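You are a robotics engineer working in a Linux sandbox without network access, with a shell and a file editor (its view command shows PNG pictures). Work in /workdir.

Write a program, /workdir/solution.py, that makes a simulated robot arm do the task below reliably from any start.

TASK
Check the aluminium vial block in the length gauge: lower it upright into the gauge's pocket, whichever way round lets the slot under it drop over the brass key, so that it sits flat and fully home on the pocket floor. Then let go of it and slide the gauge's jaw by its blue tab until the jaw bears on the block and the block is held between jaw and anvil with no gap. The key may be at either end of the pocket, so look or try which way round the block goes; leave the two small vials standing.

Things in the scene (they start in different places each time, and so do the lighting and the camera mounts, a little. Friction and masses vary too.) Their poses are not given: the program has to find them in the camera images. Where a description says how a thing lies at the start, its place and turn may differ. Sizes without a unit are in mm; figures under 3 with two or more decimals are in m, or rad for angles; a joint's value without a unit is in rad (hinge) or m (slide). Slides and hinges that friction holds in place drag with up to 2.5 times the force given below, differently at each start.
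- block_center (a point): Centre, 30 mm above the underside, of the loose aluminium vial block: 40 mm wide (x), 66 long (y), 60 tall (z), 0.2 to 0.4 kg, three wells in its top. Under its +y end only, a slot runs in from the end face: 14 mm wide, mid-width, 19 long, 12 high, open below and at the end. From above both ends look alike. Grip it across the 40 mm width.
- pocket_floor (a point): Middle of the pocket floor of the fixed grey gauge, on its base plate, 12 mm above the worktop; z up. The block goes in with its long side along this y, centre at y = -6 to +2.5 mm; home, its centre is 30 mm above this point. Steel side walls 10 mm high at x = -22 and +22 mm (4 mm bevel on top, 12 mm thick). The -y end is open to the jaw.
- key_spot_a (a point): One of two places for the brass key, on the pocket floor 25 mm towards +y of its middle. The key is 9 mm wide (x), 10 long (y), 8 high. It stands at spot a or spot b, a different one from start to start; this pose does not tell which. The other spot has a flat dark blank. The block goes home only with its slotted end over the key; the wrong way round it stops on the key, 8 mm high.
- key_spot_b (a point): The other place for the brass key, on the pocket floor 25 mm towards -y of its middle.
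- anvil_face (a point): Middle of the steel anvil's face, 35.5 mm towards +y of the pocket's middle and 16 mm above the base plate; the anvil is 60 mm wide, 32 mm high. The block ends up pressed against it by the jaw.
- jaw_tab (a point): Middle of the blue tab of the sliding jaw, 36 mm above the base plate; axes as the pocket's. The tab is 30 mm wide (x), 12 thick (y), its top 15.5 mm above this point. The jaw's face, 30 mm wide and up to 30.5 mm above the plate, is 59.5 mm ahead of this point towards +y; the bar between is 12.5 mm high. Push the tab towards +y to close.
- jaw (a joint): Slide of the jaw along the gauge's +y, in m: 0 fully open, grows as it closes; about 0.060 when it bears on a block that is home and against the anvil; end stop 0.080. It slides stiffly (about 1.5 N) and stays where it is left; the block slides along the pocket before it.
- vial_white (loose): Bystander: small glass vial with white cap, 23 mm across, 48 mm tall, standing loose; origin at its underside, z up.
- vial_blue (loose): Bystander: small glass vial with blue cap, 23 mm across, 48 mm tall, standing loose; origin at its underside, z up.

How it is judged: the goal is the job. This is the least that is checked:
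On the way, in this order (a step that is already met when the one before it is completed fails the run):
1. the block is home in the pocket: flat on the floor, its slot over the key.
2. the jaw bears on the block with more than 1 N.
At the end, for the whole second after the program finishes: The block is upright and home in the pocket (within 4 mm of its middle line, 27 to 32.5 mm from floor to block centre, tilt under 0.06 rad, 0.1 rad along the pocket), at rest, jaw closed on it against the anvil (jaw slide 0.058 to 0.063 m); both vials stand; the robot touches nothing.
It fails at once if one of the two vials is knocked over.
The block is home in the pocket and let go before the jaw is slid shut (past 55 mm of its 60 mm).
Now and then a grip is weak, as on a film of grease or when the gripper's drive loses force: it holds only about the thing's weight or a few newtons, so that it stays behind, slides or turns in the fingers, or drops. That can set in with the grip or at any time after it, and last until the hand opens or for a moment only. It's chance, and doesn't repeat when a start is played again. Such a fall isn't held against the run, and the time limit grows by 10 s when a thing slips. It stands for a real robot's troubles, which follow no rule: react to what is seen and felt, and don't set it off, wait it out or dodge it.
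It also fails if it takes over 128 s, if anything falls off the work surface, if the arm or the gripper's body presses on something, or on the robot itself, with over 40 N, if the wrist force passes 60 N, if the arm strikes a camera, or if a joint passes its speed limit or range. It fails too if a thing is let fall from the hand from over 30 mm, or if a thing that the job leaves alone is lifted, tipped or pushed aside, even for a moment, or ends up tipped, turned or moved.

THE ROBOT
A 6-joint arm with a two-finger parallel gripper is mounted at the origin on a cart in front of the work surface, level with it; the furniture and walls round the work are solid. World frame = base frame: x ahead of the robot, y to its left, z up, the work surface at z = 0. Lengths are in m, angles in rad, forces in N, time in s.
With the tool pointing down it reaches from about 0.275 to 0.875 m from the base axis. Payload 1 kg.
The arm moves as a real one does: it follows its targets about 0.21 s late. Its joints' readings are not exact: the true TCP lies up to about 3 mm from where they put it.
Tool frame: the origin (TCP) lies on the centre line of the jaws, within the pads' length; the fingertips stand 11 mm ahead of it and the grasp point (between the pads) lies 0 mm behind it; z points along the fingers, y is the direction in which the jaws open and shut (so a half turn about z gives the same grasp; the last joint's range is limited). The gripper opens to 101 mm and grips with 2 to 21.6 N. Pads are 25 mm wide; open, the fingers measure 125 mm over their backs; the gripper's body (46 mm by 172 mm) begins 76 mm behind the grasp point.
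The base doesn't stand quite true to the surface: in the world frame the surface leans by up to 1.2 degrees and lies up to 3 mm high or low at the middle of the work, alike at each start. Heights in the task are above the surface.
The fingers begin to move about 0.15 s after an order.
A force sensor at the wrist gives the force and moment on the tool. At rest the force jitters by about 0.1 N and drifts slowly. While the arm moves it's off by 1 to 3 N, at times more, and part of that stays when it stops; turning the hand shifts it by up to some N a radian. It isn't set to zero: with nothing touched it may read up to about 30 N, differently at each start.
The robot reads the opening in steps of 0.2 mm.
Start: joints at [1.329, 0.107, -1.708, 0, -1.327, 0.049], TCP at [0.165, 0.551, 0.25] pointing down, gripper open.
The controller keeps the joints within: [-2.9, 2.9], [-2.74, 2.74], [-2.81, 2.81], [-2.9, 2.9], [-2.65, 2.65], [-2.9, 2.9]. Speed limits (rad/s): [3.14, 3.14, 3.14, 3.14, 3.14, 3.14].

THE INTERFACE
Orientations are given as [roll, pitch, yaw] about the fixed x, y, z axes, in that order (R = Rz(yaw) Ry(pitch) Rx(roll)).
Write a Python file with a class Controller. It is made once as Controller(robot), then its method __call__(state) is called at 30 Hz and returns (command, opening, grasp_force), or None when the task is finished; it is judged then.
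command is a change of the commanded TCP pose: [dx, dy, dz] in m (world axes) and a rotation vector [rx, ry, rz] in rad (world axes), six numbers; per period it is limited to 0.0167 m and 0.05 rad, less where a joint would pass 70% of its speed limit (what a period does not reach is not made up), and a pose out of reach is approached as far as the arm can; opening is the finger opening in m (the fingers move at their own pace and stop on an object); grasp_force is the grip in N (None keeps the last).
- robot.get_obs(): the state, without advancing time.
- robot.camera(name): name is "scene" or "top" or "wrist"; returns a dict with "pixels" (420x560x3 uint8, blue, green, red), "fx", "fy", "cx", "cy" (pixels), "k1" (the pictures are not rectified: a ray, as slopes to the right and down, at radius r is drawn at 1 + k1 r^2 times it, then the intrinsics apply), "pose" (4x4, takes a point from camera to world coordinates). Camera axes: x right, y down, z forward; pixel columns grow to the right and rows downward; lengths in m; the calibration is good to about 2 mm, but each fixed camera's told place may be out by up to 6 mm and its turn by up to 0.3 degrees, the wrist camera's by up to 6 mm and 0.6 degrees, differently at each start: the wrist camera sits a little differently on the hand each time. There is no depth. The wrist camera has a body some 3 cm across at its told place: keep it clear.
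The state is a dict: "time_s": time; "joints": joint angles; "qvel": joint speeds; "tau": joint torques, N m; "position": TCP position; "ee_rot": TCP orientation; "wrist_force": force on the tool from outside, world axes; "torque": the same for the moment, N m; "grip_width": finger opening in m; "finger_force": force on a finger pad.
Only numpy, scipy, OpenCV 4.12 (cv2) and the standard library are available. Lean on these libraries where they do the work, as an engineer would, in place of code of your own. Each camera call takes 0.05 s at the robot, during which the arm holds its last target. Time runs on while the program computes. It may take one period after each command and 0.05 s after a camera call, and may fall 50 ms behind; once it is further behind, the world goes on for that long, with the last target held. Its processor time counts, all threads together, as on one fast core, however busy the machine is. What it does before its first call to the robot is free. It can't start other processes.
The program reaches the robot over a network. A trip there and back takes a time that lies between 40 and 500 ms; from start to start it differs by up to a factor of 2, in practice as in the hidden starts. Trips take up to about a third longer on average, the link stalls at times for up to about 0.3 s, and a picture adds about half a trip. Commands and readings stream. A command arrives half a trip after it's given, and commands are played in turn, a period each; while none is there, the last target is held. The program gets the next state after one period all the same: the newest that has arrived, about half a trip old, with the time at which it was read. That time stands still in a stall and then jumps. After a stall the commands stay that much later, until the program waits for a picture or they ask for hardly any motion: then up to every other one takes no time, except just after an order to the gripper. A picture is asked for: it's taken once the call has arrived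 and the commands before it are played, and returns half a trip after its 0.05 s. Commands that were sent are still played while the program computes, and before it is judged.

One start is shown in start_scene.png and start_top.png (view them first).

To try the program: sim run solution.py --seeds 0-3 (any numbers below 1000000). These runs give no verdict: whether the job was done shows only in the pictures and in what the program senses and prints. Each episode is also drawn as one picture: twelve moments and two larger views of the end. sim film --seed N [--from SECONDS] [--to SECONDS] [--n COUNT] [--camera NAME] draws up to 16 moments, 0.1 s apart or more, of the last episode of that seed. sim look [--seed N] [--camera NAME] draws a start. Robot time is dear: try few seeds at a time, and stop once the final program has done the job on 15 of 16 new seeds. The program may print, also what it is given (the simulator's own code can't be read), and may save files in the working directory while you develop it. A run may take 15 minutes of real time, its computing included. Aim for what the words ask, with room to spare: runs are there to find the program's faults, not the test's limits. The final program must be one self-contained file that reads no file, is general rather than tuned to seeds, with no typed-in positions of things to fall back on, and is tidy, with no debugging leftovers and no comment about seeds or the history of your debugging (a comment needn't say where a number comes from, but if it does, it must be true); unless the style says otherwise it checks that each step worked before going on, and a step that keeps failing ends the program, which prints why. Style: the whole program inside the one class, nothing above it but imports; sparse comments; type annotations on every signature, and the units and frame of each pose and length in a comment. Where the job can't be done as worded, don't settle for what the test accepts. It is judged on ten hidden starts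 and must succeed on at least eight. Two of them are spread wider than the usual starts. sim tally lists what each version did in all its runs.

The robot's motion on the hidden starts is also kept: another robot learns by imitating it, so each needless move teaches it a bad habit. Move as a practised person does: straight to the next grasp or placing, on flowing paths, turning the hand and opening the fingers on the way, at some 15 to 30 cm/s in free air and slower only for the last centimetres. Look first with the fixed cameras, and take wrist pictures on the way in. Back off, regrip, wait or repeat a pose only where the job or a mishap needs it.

View /workdir/start_scene.png

View /workdir/start_top.png

```bash
cd /workdir; ls -la; sim --help; sim run --help; sim look --help; sim film --help; nproc; python3 -V
```

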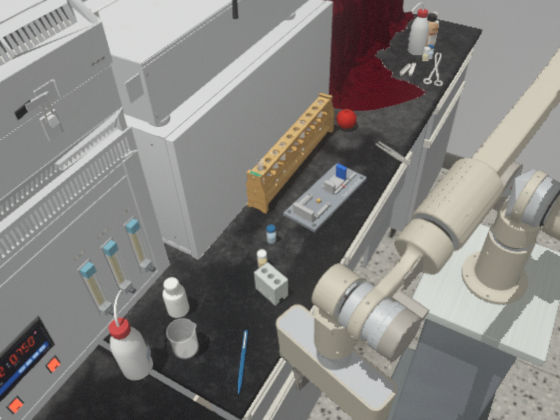

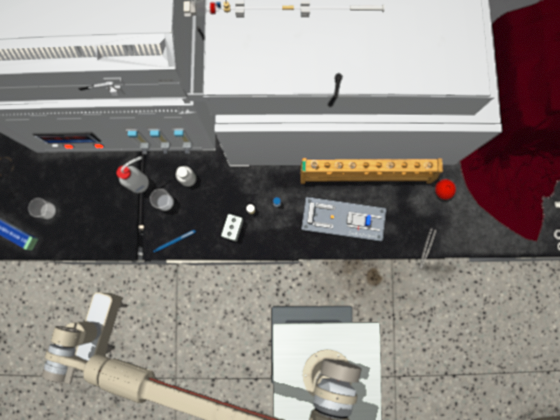

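```text
total 660
drwxr-xr-x  3 agent agent   4096 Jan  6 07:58 .
drwxr-xr-x 23 root  root    4096 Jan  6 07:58 ..
drwxr-xr-x  2 agent agent   4096 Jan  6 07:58 pics
-rw-r--r--  1 agent agent 355110 Jan  1  1970 start_scene.png
-rw-r--r--  1 agent agent 306736 Jan  1  1970 start_top.png
usage: sim [-h] {run,look,film,tally} ...

positional arguments:
  {run,look,film,tally}

options:
  -h, --help            show this help message and exit
usage: sim run [-h] [--seeds SEEDS] [--film] program

positional arguments:
  program

options:
  -h, --help     show this help message and exit
  --seeds SEEDS
  --film
usage: sim look [-h] [--seed SEED] [--camera CAMERA]

options:
  -h, --help       show this help message and exit
  --seed SEED
  --camera CAMERA
usage: sim film [-h] [--seed SEED] [--from START] [--to STOP] [--n N]
                [--camera CAMERA]

options:
  -h, --help       show this help message and exit
  --seed SEED
  --from START
  --to STOP
  --n N
  --camera CAMERA
4
Python 3.13.15
```

```bash
cd /workdir; for s in 0 1 2 3 4 5; do for c in top scene; do sim look --seed $s --camera $c; done; done; sim look --seed 0 --camera wrist; ls pics; sim tally
```

```text
picture: /workdir/pics/look_1.png
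picture: /workdir/pics/look_2.png
picture: /workdir/pics/look_3.png
picture: /workdir/pics/look_4.png
picture: /workdir/pics/look_5.png
picture: /workdir/pics/look_6.png
picture: /workdir/pics/look_7.png
picture: /workdir/pics/look_8.png
picture: /workdir/pics/look_9.png
picture: /workdir/pics/look_10.png
picture: /workdir/pics/look_11.png
picture: /workdir/pics/look_12.png
picture: /workdir/pics/look_13.png
look_1.png
look_10.png
look_11.png
look_12.png
look_13.png
look_2.png
look_3.png
look_4.png
look_5.png
look_6.png
look_7.png
look_8.png
look_9.png
no runs yet
```

```bash
cd /workdir; python3 -c "
import cv2,numpy as np
L=[cv2.imread(f'pics/look_{i}.png') for i in range(1,14)]
print([l.shape for l in L])
t=L[0:12:2];s=L[1:12:2]
cv2.imwrite('t.png',np.vstack([np.hstack(t[:3]),np.hstack(t[3:])]))
cv2.imwrite('s.png',np.vstack([np.hstack(s[:3]),np.hstack(s[3:])]))
"
```

View /workdir/t.png

View /workdir/s.png

View /workdir/pics/look_13.png

```text
[(420, 560, 3), (420, 560, 3), (420, 560, 3), (420, 560, 3), (420, 560, 3), (420, 560, 3), (420, 560, 3), (420, 560, 3), (420, 560, 3), (420, 560, 3), (420, 560, 3), (420, 560, 3), (420, 560, 3)]
```

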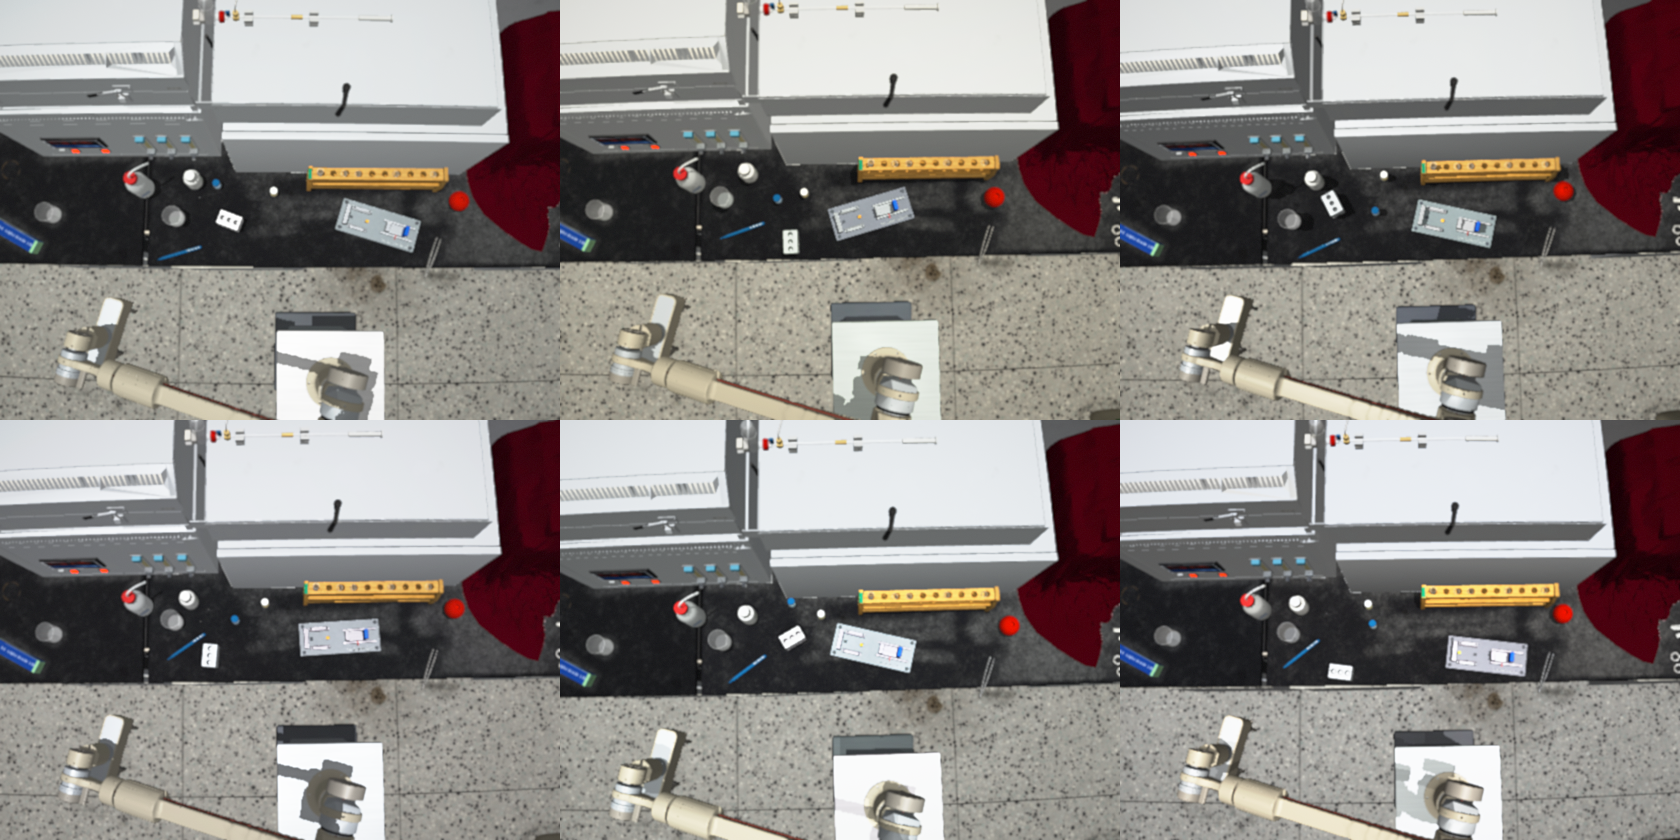

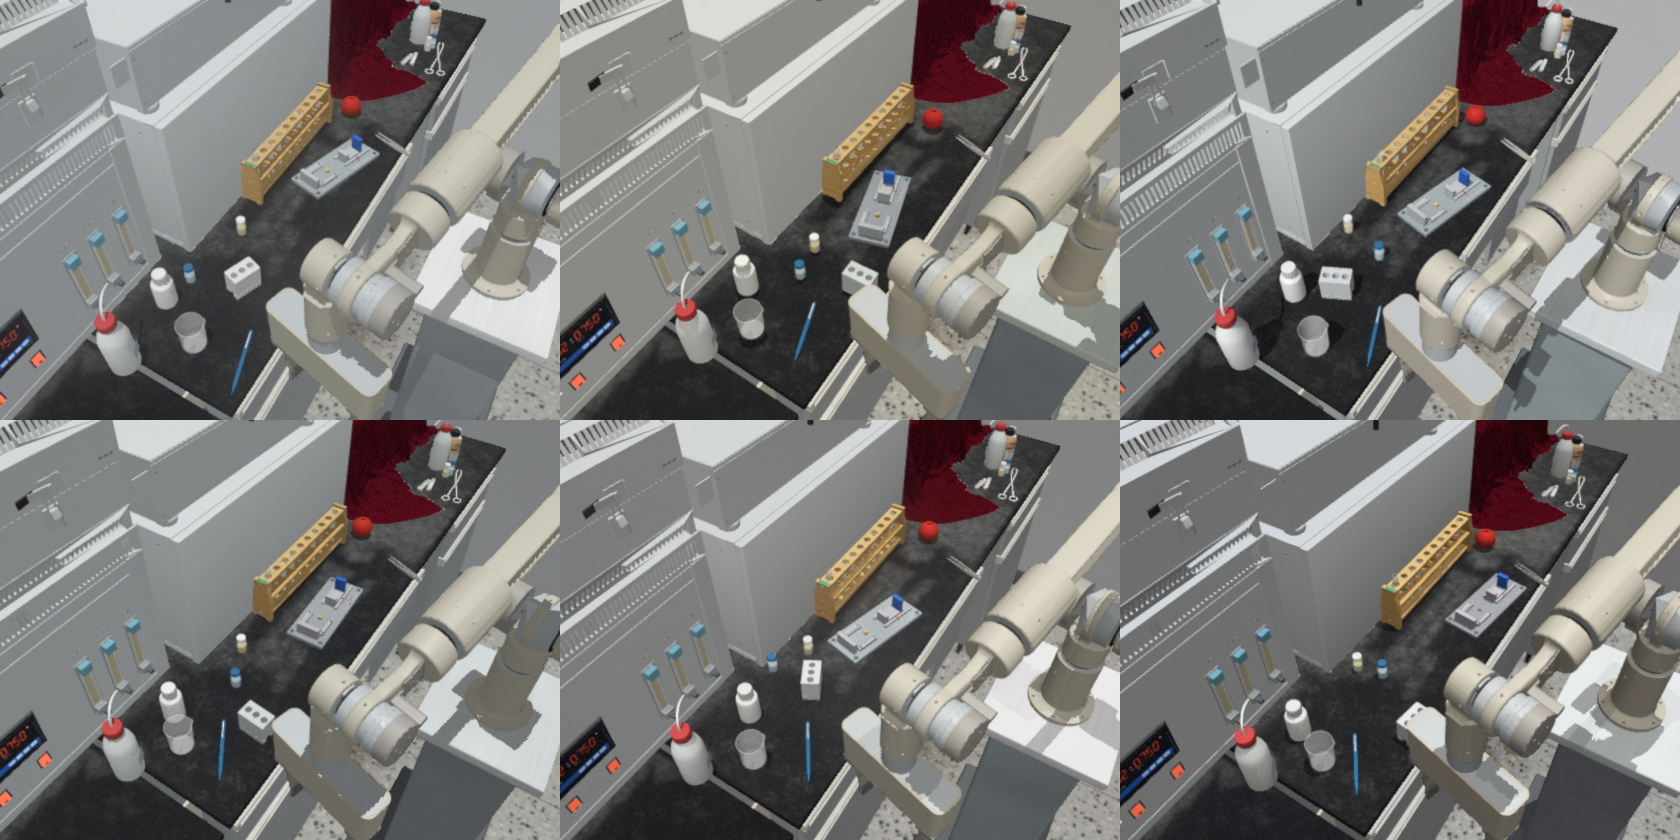

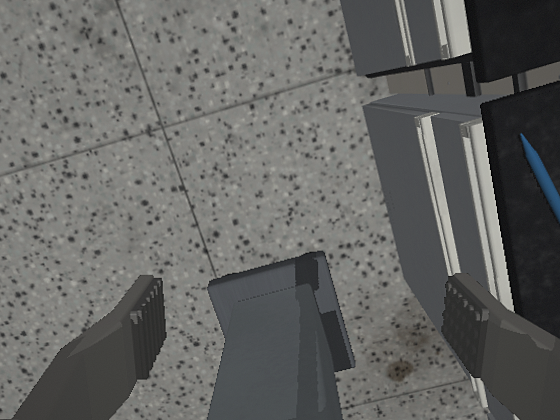

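```bash
cd /workdir; mkdir -p d; cat > p0.py <<'E'
import numpy as np, pickle, time, os
class Controller:
    def __init__(s, robot):
        s.r=robot; s.n=0
    def __call__(s, st):
        np.set_printoptions(precision=4,suppress=True)
        print(st)
        D={'st':st}
        for c in ('top','scene','wrist'):
            D[c]=s.r.camera(c)
            print(c,{k:v for k,v in D[c].items() if k!='pixels'}, s.r.get_obs()['time_s'])
        pickle.dump(D,open(f'd/start_{len(os.listdir("d"))}.pkl','wb'))
        return None
E
sim run p0.py --seeds 0-1; ls d pics
```

```text
seed 0: ran (3.58 s)
  peaks (forces smoothed over 0.04 s; joint_speed as a share of its limit): {'wrist_N': 0.5, 'joint_speed': 0.01}
  printed:
    {'time_s': 0.0, 'joints': array([ 1.3288,  0.1162, -1.722 ,  0.0024, -1.3269,  0.049 ]), 'qvel': array([ 0.0009,  0.0133, -0.0199,  0.0042, -0.0052,  0.0002]), 'tau': array([  0.2878, -16.0956,  13.67  ,  -0.6073,  -0.0771,   0.021 ]), 'position': array([0.1628, 0.5449, 0.2365]), 'ee_rot': array([-3.1404,  0.0236,  1.2792]), 'wrist_force': array([  9.5622,  18.4752, -30.9521]), 'torque': array([ 0.4927, -0.5873, -0.1978]), 'finger_force': 0.0, 'grip_width': 0.100793}
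    top {'fx': 505.896875520347, 'fy': 505.896875520347, 'cx': 284.47071551812314, 'cy': 211.50557606109706, 'k1': -0.10098150105562519, 'pose': array([[ 0.0025, -0.9873,  0.1588,  0.2662],
           [-0.9999, -0.0046, -0.0126,  0.1586],
           [ 0.0132, -0.1588, -0.9872,  1.5372],
           [ 0.    ,  0.    ,  0.    ,  1.    ]])} 0.5167
    scene {'fx': 518.4452737844638, 'fy': 518.4452737844638, 'cx': 286.23168640054666, 'cy': 212.12819815439374, 'k1': -0.05527717160414601, 'pose': array([[-0.8688, -0.3405,  0.3596,  0.0305],
           [-0.4947,  0.632 , -0.5966,  0.8383],
           [-0.0242, -0.6962, -0.7174,  0.934 ],
           [ 0.    ,  0.    ,  0.    ,  1.    ]])} 1.3083
    wrist {'fx': 437.8693316785832, 'fy': 437.8693316785832, 'cx': 278.70905372457247, 'cy': 216.01231704646804, 'k1': 0.03201568704086392, 'pose': array([[ 0.9574, -0.2761, -0.0845,  0.1782],
           [-0.2887, -0.9178, -0.2725,  0.6157],
           [-0.0023,  0.2853, -0.9584,  0.3708],
           [ 0.    ,  0.    ,  0.    ,  1.    ]])} 2.0167
seed 1: ran (3.25 s)
  peaks (forces smoothed over 0.04 s; joint_speed as a share of its limit): {'wrist_N': 0.5, 'joint_speed': 0.01}
  printed:
    {'time_s': 0.0, 'joints': array([ 1.3288,  0.1162, -1.722 ,  0.0024, -1.3268,  0.049 ]), 'qvel': array([ 0.0002,  0.0138, -0.0197,  0.0046, -0.0033,  0.0011]), 'tau': array([  0.2992, -16.1647,  13.6961,  -0.5995,  -0.0189,   0.049 ]), 'position': array([0.1628, 0.5449, 0.2364]), 'ee_rot': array([-3.1404,  0.0236,  1.2792]), 'wrist_force': array([  2.778 , -17.544 ,  -7.9796]), 'torque': array([-0.2018,  0.0599, -0.1946]), 'finger_force': 0.0, 'grip_width': 0.100793}
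    top {'fx': 505.896875520347, 'fy': 505.896875520347, 'cx': 284.47071551812314, 'cy': 211.50557606109706, 'k1': -0.10098150105562519, 'pose': array([[-0.0193, -0.9903,  0.1374,  0.266 ],
           [-0.9997,  0.0172, -0.0165,  0.1479],
           [ 0.014 , -0.1376, -0.9904,  1.5328],
           [ 0.    ,  0.    ,  0.    ,  1.    ]])} 0.4333
    scene {'fx': 518.4452737844638, 'fy': 518.4452737844638, 'cx': 286.23168640054666, 'cy': 212.12819815439374, 'k1': -0.05527717160414601, 'pose': array([[-0.842 , -0.3814,  0.3815,  0.0466],
           [-0.5394,  0.6084, -0.5822,  0.8567],
           [-0.01  , -0.696 , -0.718 ,  0.9367],
           [ 0.    ,  0.    ,  0.    ,  1.    ]])} 1.075
    wrist {'fx': 437.8693316785832, 'fy': 437.8693316785832, 'cx': 278.70905372457247, 'cy': 216.01231704646804, 'k1': 0.03201568704086392, 'pose': array([[ 0.9574, -0.2761, -0.0845,  0.1782],
           [-0.2887, -0.9178, -0.2727,  0.6157],
           [-0.0023,  0.2855, -0.9584,  0.3707],
           [ 0.    ,  0.    ,  0.    ,  1.    ]])} 1.7583
2 run
d:
start_0.pkl
start_1.pkl

pics:
look_1.png
look_10.png
look_11.png
look_12.png
look_13.png
look_2.png
look_3.png
look_4.png
look_5.png
look_6.png
look_7.png
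look_8.png
look_9.png
```

```bash
cd /workdir; cat > u.py <<'E'
import numpy as np, cv2, pickle
np.set_printoptions(precision=4,suppress=True,linewidth=160)
def proj(c,P):
    T=c['pose']; q=(np.asarray(P,float)-T[:3,3])@T[:3,:3]
    s=q[...,:2]/q[...,2:]; s=s*(1+c['k1']*(s**2).sum(-1,keepdims=True))
    return s*[c['fx'],c['fy']]+[c['cx'],c['cy']]
def ray(c,uv):
    d=(np.asarray(uv,float)-[c['cx'],c['cy']])/[c['fx'],c['fy']]; s=d.copy()
    for _ in range(8): s=d/(1+c['k1']*(s**2).sum(-1,keepdims=True))
    return np.concatenate([s,np.ones_like(s[...,:1])],-1)@c['pose'][:3,:3].T
def back(c,uv,z):
    r=ray(c,uv); o=c['pose'][:3,3]; return o+r*((z-o[2])/r[...,2:])
def rect(c,z,x0,x1,y0,y1,res):
    X,Y=np.meshgrid(np.arange(x1,x0,-res),np.arange(y1,y0,-res),indexing='ij')
    uv=proj(c,np.stack([X,Y,0*X+z],-1)).astype('f4')
    return cv2.remap(c['pixels'],uv[...,0],uv[...,1],cv2.INTER_CUBIC)
def tri(obs):
    A=np.zeros((3,3));b=np.zeros(3)
    for c,uv in obs:
        r=ray(c,uv);r/=np.linalg.norm(r);M=np.eye(3)-np.outer(r,r);A+=M;b+=M@c['pose'][:3,3]
    return np.linalg.solve(A,b)
E
python3 -c "
from u import *
D=pickle.load(open('d/start_0.pkl','rb'))
t,s=D['top'],D['scene']
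cv2.imwrite('a.png',np.vstack([rect(t,0.012,.25,.75,-.3,.7,.0007),rect(s,0.012,.25,.75,-.3,.7,.0007)]))
print('block',back(t,(229,220),.06),'gauge',back(t,(378,225),.012),back(t,(345,212),.044),back(t,(404,231),.06))
print('rack',tri([(t,(311,172)),(s,(247,163))]),tri([(t,(446,174)),(s,(326,87))]))
print('wash',tri([(t,(130,178)),(s,(104,317))]),'bottle',tri([(t,(191,176)),(s,(159,273))]))
print('instr',tri([(t,(222,136)),(s,(160,128))]), back(s,(192,250),0))
print('edge',back(t,(300,266),0))
"
```

View /workdir/a.png

```text
block [0.448  0.2864 0.06  ] gauge [ 0.4306 -0.1613  0.012 ] [ 0.4679 -0.0573  0.044 ] [ 0.4061 -0.2282  0.06  ]
rack [0.6202 0.0689 0.1   ] [ 0.6137 -0.3259  0.1085]
wash [0.5919 0.5867 0.1184] bottle [0.6136 0.4226 0.0538]
instr [0.6515 0.2995 0.3392] [ 0.6656  0.3201 -0.    ]
edge [0.3117 0.0787 0.    ]
```

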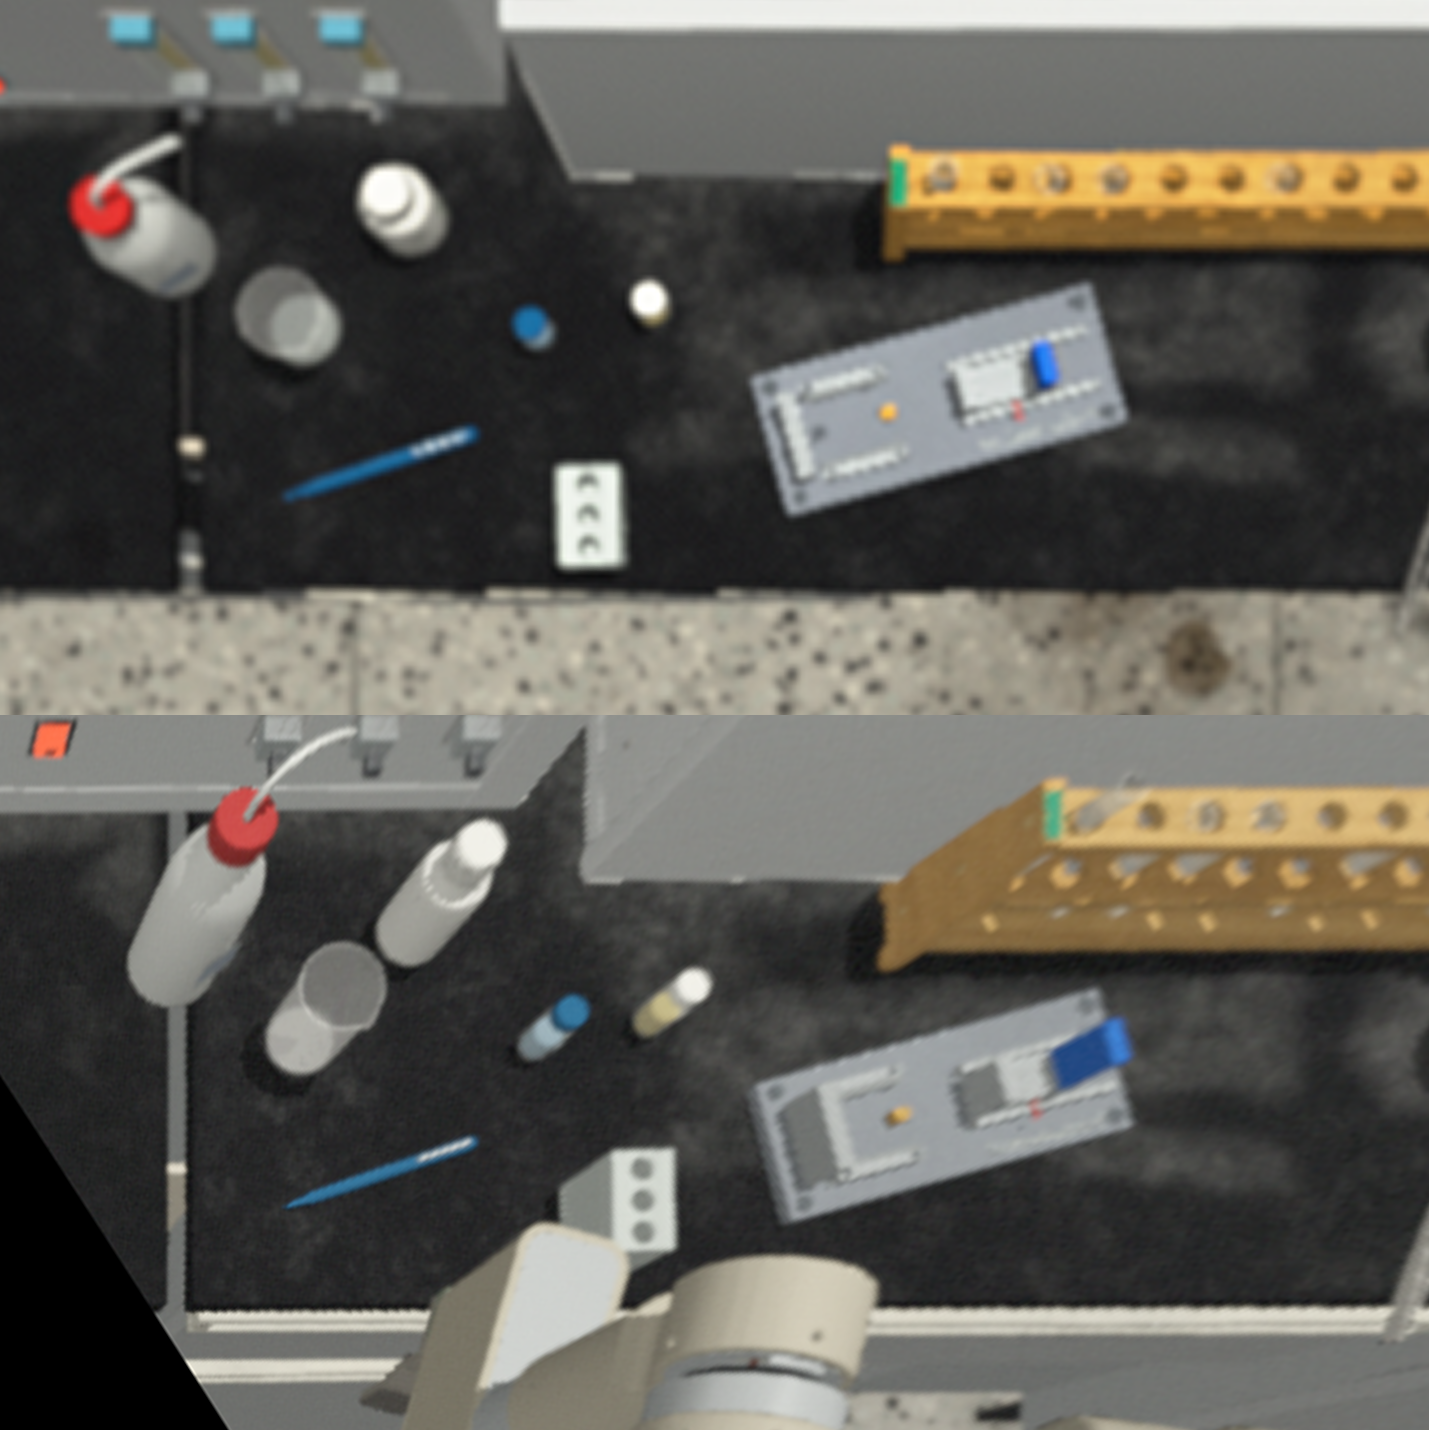

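```bash
cd /workdir; cat > p1.py <<'E'
import numpy as np, pickle
from scipy.spatial.transform import Rotation as Ro
class Controller:
    def __init__(s, robot):
        s.r=robot; s.g=s.run(); s.p=np.array([.165,.551,.25]); s.yaw=1.28; s.log=[]; s.pics=[]; s.w=.1; s.f=20
    def __call__(s, st):
        s.st=st
        c=next(s.g,None)
        s.log.append((st,s.p.copy(),s.yaw))
        if c is None:
            pickle.dump((s.log,s.pics),open('d/p1.pkl','wb')); return None
        return c,s.w,s.f
    def mv(s,p,yaw,T):
        p0,y0=s.p.copy(),s.yaw; n=int(T*30)
        for i in range(1,n+1):
            u=i/n; u=u*u*(3-2*u)
            q=p0+(np.array(p)-p0)*u; y=y0+(yaw-y0)*u
            c=np.r_[q-s.p,0,0,y-s.yaw]; s.p=q; s.yaw=y
            yield c
    def wait(s,T):
        for i in range(int(T*30)): yield np.zeros(6)
    def pic(s,n='wrist'):
        c=s.r.camera(n); c['i']=len(s.log); c['after']=s.r.get_obs(); s.pics.append(c)
    def run(s):
        s.pic('top')
        yield from s.wait(.6)
        yield from s.mv([.386+.03,.2835,.17],0,2.0); s.pic()
        yield from s.wait(.6); s.pic()
        s.w=.07
        yield from s.mv([.386,.2835,.11],0,1.0); yield from s.wait(.8); s.pic()
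        yield from s.mv([.46,.09,.16],1.85,2.2); yield from s.wait(.8); s.pic()
        s.w=.04
        yield from s.mv([.455,.10,.11],1.85,1); yield from s.wait(.8); s.pic()
        yield from s.mv([.455,.10,.16],1.85-np.pi,3.3); yield from s.wait(.8); s.pic()
        s.w=0
        yield from s.mv([.47,.04,.11],1.85-np.pi,1); yield from s.wait(.8); s.pic()
E
sim run p1.py --seeds 1; python3 -c "
from u import *
log,pics=pickle.load(open('d/p1.pkl','rb'))
for i,(st,p,y) in enumerate(log):
    if i%6==0: print(i,round(st['time_s'],2),p,(st['position']-p)*1000,st['ee_rot']-[0,0,y],st['wrist_force'].round(1),st['grip_width'])
from scipy.spatial.transform import Rotation as Ro
for c in pics[1:]:
    a=c['after'];T=np.eye(4);T[:3,:3]=Ro.from_euler('xyz',a['ee_rot']).as_matrix();T[:3,3]=a['position'];print(c['i'],a['time_s'],(np.linalg.inv(T)@c['pose'])[:3].ravel())
I=[c['pixels'] for c in pics]
cv2.imwrite('a.png',np.vstack([np.hstack(I[1:4]),np.hstack(I[4:7]),np.hstack([I[7],I[0],I[0]])]))
"
```

View /workdir/a.png

```text
seed 1: ran (22.36 s)
  peaks (forces smoothed over 0.04 s; joint_speed as a share of its limit): {'wrist_N': 0.76, 'joint_speed': 0.49}
seed 1 drawn, picture: /workdir/pics/film_3_1.png
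1 run
0 0.0 [0.165 0.551 0.25 ] [ -2.1938  -6.1443 -13.558 ] [-3.1404  0.0236 -0.0008] [  2.8 -17.5  -8. ] 0.100793
6 0.6 [0.165 0.551 0.25 ] [ -2.2507  -6.2026 -13.6605] [-3.1404  0.0238 -0.0008] [  2.9 -17.4  -8.1] 0.100793
12 0.85 [0.165 0.551 0.25 ] [ -2.2155  -6.1343 -13.5316] [-3.1404  0.0236 -0.0008] [  2.6 -17.5  -8. ] 0.100793
18 1.05 [0.1652 0.5508 0.2499] [ -2.4831  -6.0526 -13.7357] [-3.1403  0.0241  0.0003] [  2.4 -17.6  -7.7] 0.100232
24 1.22 [0.1745 0.5409 0.247 ] [-11.7636   3.6762 -11.0159] [-3.1403  0.0246  0.0474] [  2.8 -17.4  -8. ] 0.100045
30 1.45 [0.1952 0.5188 0.2404] [-32.547   25.8641  -4.3435] [-3.1403  0.0245  0.1534] [  3.  -17.3  -8.1] 0.100045
36 1.64 [0.2246 0.4875 0.231 ] [-61.8045  57.1906   5.2092] [-3.1402  0.0239  0.3019] [  2.5 -16.6  -8.3] 0.100045
42 1.82 [0.2594 0.4504 0.2199] [-89.8629  92.6281  22.8094] [-3.1413  0.0088  0.4523] [  2.8 -16.5  -6.4] 0.100045
48 2.01 [0.2968 0.4106 0.208 ] [-112.4293  118.6456   33.8191] [-3.1413  0.0027  0.5706] [  2.2 -17.6  -8.8] 0.100045
54 2.23 [0.3336 0.3713 0.1963] [-121.4532  129.2229   38.2124] [-3.1413  0.0005  0.6196] [  4.6 -16.3  -8.7] 0.100045
60 2.45 [0.367  0.3358 0.1856] [-117.7853  125.7087   37.5282] [-3.1413 -0.0002  0.6024] [  0.6 -20.   -7.6] 0.100045
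66 2.61 [0.3938 0.3072 0.1771] [-115.7905  123.7071   37.0756] [-3.1413 -0.0004  0.5928] [ -0.1 -17.7  -5.8] 0.100045
72 2.84 [0.4111 0.2888 0.1716] [-89.927   96.1581  28.9666] [-3.1413 -0.0007  0.461 ] [  0.3 -19.   -8. ] 0.100045
78 3.03 [0.416  0.2835 0.17  ] [-61.9063  65.8805  20.2696] [-3.1412 -0.0011  0.3169] [ -0.8 -19.2  -8.7] 0.100045
84 3.93 [0.416  0.2835 0.17  ] [-0.5044  0.1677 -0.4726] [ 3.1415 -0.      0.0013] [ -3.1 -17.   -8.5] 0.100045
90 4.13 [0.416  0.2835 0.17  ] [-0.2753  0.051  -0.4651] [ 3.1416 -0.      0.0005] [ -2.9 -17.   -8.5] 0.100045
96 4.32 [0.4159 0.2835 0.1698] [-0.0803 -0.0712 -0.2979] [3.1416 0.     0.0002] [ -2.9 -17.1  -8.4] 0.100045
102 5.19 [0.4119 0.2835 0.1617] [ 4.0164 -0.1431  7.7707] [ 3.1416  0.     -0.    ] [ -3.2 -17.1  -8.4] 0.100045
108 5.4 [0.404  0.2835 0.146 ] [11.899  -0.1442 23.5382] [ 3.1416  0.     -0.    ] [ -3.1 -17.2  -8.5] 0.100045
114 5.59 [0.3951 0.2835 0.1283] [20.8061 -0.079  41.2044] [-3.1414 -0.0003 -0.0001] [ -3.1 -17.   -8.5] 0.100045
120 5.79 [0.3882 0.2835 0.1144] [26.5182  0.3193 51.3443] [-3.1396 -0.0027 -0.001 ] [ -2.6 -17.1  -8.3] 0.077605
126 5.99 [0.386  0.2835 0.11  ] [21.2082 -0.1161 41.5881] [-3.1412 -0.0004 -0.0006] [ -3.8 -18.3  -7.8] 0.07012499999999999
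132 6.21 [0.386  0.2835 0.11  ] [11.6088 -0.1591 23.0082] [3.1413 0.0005 0.    ] [ -3.1 -16.9  -7.5] 0.069938
138 6.4 [0.386  0.2835 0.11  ] [ 4.8289 -0.0703  9.4622] [3.1415 0.0002 0.0002] [ -2.7 -16.3  -7.6] 0.069938
144 6.58 [0.386  0.2835 0.11  ] [ 0.7396 -0.244   1.5269] [3.1411 0.0007 0.0001] [ -3.  -17.3  -8. ] 0.069938
150 6.81 [0.3861 0.2834 0.11  ] [0.2531 0.2198 0.0788] [-3.1411 -0.0007 -0.0013] [ -2.5 -17.1  -8.2] 0.069938
156 7.67 [0.3883 0.2774 0.1116] [-2.4437  5.9468 -2.0601] [-3.1416 -0.     -0.058 ] [ -2.6 -17.5  -7.9] 0.069938
162 7.86 [0.3935 0.2639 0.1151] [-7.6019 19.433  -5.5463] [ 3.1416 -0.     -0.187 ] [ -2.5 -17.6  -8. ] 0.069938
168 8.07 [0.4009 0.2446 0.12  ] [-15.0366  38.6851 -10.6054] [-3.1416  0.0001 -0.3668] [ -3.1 -16.9  -7.7] 0.069938
174 8.26 [0.4098 0.2212 0.1261] [-22.6269  57.7456 -16.0099] [ 3.141   0.0009 -0.5482] [ -3.2 -17.7  -8.3] 0.069938
180 8.44 [0.4196 0.1955 0.1327] [-28.6137  73.7284 -20.0287] [ 3.1411  0.0008 -0.7019] [ -2.5 -17.6  -8.7] 0.069938
186 8.68 [0.4297 0.1692 0.1395] [-32.0155  82.8299 -22.2917] [ 3.1415  0.0007 -0.787 ] [ -2.2 -18.   -9.9] 0.069938
192 8.88 [0.4393 0.1441 0.146 ] [-33.3184  86.5714 -23.1379] [-3.1416  0.0005 -0.8233] [ -0.8 -19.   -8.3] 0.069938
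198 9.07 [0.4478 0.1219 0.1518] [-32.6919  85.1849 -22.7167] [-3.1415  0.0003 -0.8105] [  0.6 -18.5  -8.6] 0.069938
204 9.28 [0.4545 0.1043 0.1563] [-29.5994  75.3914 -20.8187] [-3.1409  0.0011 -0.7201] [  1.6 -17.2  -7.6] 0.069938
210 9.47 [0.4588 0.0932 0.1592] [-25.0341  61.8338 -17.9285] [-3.1398  0.0017 -0.593 ] [  1.6 -16.5  -8.8] 0.069938
216 9.66 [0.46 0.09 0.16] [-17.7006  42.4543 -12.9904] [-3.1393  0.0012 -0.4081] [  3.5 -18.   -8.5] 0.069938
222 9.88 [0.46 0.09 0.16] [-9.6308 21.2558 -7.5442] [-3.1391  0.0006 -0.2059] [  4.4 -16.6  -7.1] 0.069938
228 10.06 [0.46 0.09 0.16] [-4.6788  8.4353 -3.8569] [-3.1399  0.0002 -0.0839] [  5.2 -15.2  -7.5] 0.069938
234 10.22 [0.46 0.09 0.16] [-2.197   2.0463 -1.9643] [-3.1404  0.0001 -0.0233] [  4.6 -15.8  -7.9] 0.069938
240 10.45 [0.46   0.09   0.1598] [-0.7967  0.1826 -0.7694] [-3.1411 -0.0001 -0.0023] [  4.5 -15.1  -7.5] 0.069938
246 11.32 [0.4593 0.0914 0.1531] [ 0.5474 -1.4907  6.3846] [-3.1416 -0.0001 -0.    ] [  4.7 -15.2  -8.1] 0.069938
252 11.51 [0.458 0.094 0.14 ] [ 1.854  -4.1251 19.5027] [-3.1415 -0.0001 -0.    ] [  4.7 -15.3  -8.3] 0.069938
258 11.72 [0.4565 0.097  0.1252] [ 3.4222 -7.047  34.1216] [ 3.1415 -0.0001 -0.    ] [  4.4 -15.6  -8.1] 0.06694599999999999
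264 11.93 [0.4554 0.0993 0.1137] [ 5.2322 -8.3621 41.3463] [ 3.1389  0.0001 -0.0008] [  4.8 -15.5  -7.1] 0.042636
270 12.12 [0.455 0.1   0.11 ] [ 3.4563 -6.8129 32.2966] [ 3.1413 -0.     -0.0004] [  5.2 -15.2  -8.7] 0.040018
276 12.32 [0.455 0.1   0.11 ] [ 1.7109 -3.869  17.8319] [-3.1411 -0.0001 -0.0001] [  5.2 -16.1  -8.6] 0.040018
282 12.47 [0.455 0.1   0.11 ] [ 0.7128 -2.0406  8.7955] [-3.1409 -0.0001  0.0001] [  4.1 -14.9  -7.4] 0.040018
288 12.72 [0.455 0.1   0.11 ] [-0.1115 -0.356   0.5664] [-3.1411 -0.      0.0001] [  3.9 -15.7  -7.6] 0.040018
294 12.93 [0.455 0.1   0.11 ] [ 0.1288 -0.1205 -0.0868] [3.141  0.0001 0.001 ] [  4.5 -15.5  -7.9] 0.040018
300 13.81 [0.455  0.1    0.1107] [-0.1341 -0.1527 -1.2202] [-3.1416  0.0001  0.0449] [  4.4 -15.4  -8. ] 0.040018
306 14.03 [0.455  0.1    0.1124] [-0.1281 -0.1477 -2.8593] [-3.1416  0.0001  0.1483] [  4.6 -15.5  -8. ] 0.040018
312 14.19 [0.455  0.1    0.1148] [-0.1195 -0.1534 -5.3179] [3.1416 0.0001 0.3021] [  4.7 -15.5  -7.5] 0.040018
318 14.41 [0.455 0.1   0.118] [-0.2834 -0.1993 -8.4479] [-3.141   0.0001  0.471 ] [  4.2 -15.1  -7.9] 0.040018
324 14.61 [0.455  0.1    0.1216] [ -0.8508  -0.3547 -11.4982] [-3.1396  0.0003  0.6215] [  4.7 -15.5  -8.1] 0.040018
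330 14.82 [0.455  0.1    0.1257] [ -1.5113  -0.5461 -13.835 ] [-3.1384  0.0009  0.7316] [  4.4 -16.8  -8.1] 0.040018
336 15.01 [0.455  0.1    0.1301] [ -1.4876  -0.5252 -15.5283] [-3.1387  0.0014  0.8401] [  3.3 -18.2  -7.4] 0.040018
342 15.19 [0.455  0.1    0.1346] [ -1.4778  -0.5246 -16.8948] [-3.139   0.0019  0.926 ] [  2.1 -18.1  -9.7] 0.040018
348 15.41 [0.455  0.1    0.1391] [ -1.4962  -0.5317 -17.2156] [-3.1396  0.0025  0.9448] [  2.5 -18.3  -7.4] 0.040018
354 15.62 [0.455  0.1    0.1436] [ -1.5011  -0.5419 -17.0087] [-3.1404  0.003   0.9313] [ -1.1 -18.2  -8.5] 0.040018
360 15.82 [0.455  0.1    0.1477] [ -1.5226  -0.5287 -17.0236] [-3.1412  0.0032  0.9314] [ -1.5 -18.2  -9.9] 0.040018
366 16.02 [0.455  0.1    0.1515] [ -1.5315  -0.5118 -16.2592] [3.1411 0.0032 0.8833] [ -2.9 -17.5  -8.4] 0.040018
372 16.16 [0.455  0.1    0.1547] [ -1.5326  -0.5219 -16.5726] [3.1405 0.0031 0.9024] [ -3.5 -15.6  -7.7] 0.040018
378 16.43 [0.455  0.1    0.1573] [ -1.5458  -0.5156 -13.467 ] [3.1395 0.0025 0.7068] [ -3.4 -16.3  -8.2] 0.040018
384 16.62 [0.455  0.1    0.1591] [ -1.5414  -0.5222 -11.5086] [3.139  0.002  0.5833] [ -3.4 -15.2  -8.4] 0.040018
390 16.82 [0.455  0.1    0.1599] [-1.5466 -0.5161 -8.7775] [3.1387 0.0013 0.4118] [ -4.5 -13.   -9.4] 0.040018
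396 17.02 [0.455 0.1   0.16 ] [-1.5472 -0.518  -6.1128] [3.1385 0.0008 0.2439] [ -4.  -13.3  -8. ] 0.040018
402 17.22 [0.455 0.1   0.16 ] [-1.5458 -0.5062 -3.9616] [3.1384 0.0004 0.1098] [ -4.4 -12.4  -9.1] 0.040018
408 17.43 [0.455 0.1   0.16 ] [-1.5464 -0.5068 -2.6612] [3.1384 0.0002 0.0279] [ -4.6 -12.5  -8.8] 0.040018
414 17.6 [0.455 0.1   0.16 ] [-0.826  -0.3038 -1.4397] [3.14   0.0001 0.0054] [ -4.3 -12.   -8. ] 0.040018
420 18.5 [0.4557 0.0971 0.1576] [-0.8688  2.8074  1.9268] [-3.1416  0.0001 -0.    ] [ -4.4 -12.   -8.1] 0.040018
426 18.71 [0.4589 0.0844 0.147 ] [-4.028  15.4428 12.4588] [ 3.1416  0.0001 -0.    ] [ -4.4 -12.1  -8.2] 0.040018
432 18.88 [0.4632 0.067  0.1325] [-8.3812 32.8928 27.001 ] [-3.1416  0.0001 -0.    ] [ -4.5 -12.   -8.2] 0.040018
438 19.1 [0.4674 0.0505 0.1188] [-11.4491  48.4036  40.5842] [-3.1392  0.0002  0.0011] [ -4.4 -11.7  -8.4] 0.024496999999999998
444 19.25 [0.4698 0.0408 0.1106] [-11.8467  52.0466  43.9227] [-3.1383  0.0001  0.0009] [ -3.2 -12.1  -7.5] 0.004114
450 19.49 [0.47 0.04 0.11] [-8.3939 34.194  28.1952] [-3.1414 -0.0001 -0.    ] [ -4.6 -12.1  -7.8] 0.000374
456 19.71 [0.47 0.04 0.11] [-4.1313 15.868  12.7471] [ 3.1408 -0.0001 -0.0006] [ -4.7 -13.3  -7.8] 0.000374
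462 19.91 [0.47 0.04 0.11] [-1.3176  3.8744  2.7477] [ 3.1406 -0.0002 -0.0006] [ -3.9 -11.9  -8.1] 0.000374
468 20.07 [0.47 0.04 0.11] [-0.2551  0.6677  0.2619] [ 3.1415 -0.0002 -0.    ] [ -4.9 -12.2  -8.2] 0.000374
78 3.725 [ 0.0359 -0.9646 -0.2612  0.0617  0.9994  0.0351  0.0079 -0.0157  0.0015 -0.2613  0.9653 -0.1393]
96 5.0 [-0.0012 -0.965  -0.2622  0.0691  1.     -0.0009 -0.0013 -0.0058  0.0011 -0.2622  0.965  -0.1362]
150 7.4583 [-0.0012 -0.965  -0.2621  0.0692  1.     -0.0009 -0.0014 -0.0058  0.0011 -0.2621  0.965  -0.1363]
240 11.125 [-0.0011 -0.965  -0.2622  0.0692  1.     -0.0008 -0.0014 -0.0058  0.0011 -0.2622  0.965  -0.1362]
294 13.575 [-0.0012 -0.965  -0.2622  0.0692  1.     -0.0009 -0.0013 -0.0058  0.001  -0.2622  0.965  -0.1363]
417 18.3917 [-0.0012 -0.965  -0.2622  0.0691  1.     -0.0009 -0.0013 -0.0058  0.001  -0.2622  0.965  -0.1362]
471 20.85 [-0.001  -0.965  -0.2621  0.0691  1.     -0.0007 -0.0014 -0.0058  0.0012 -0.2621  0.965  -0.1363]
```

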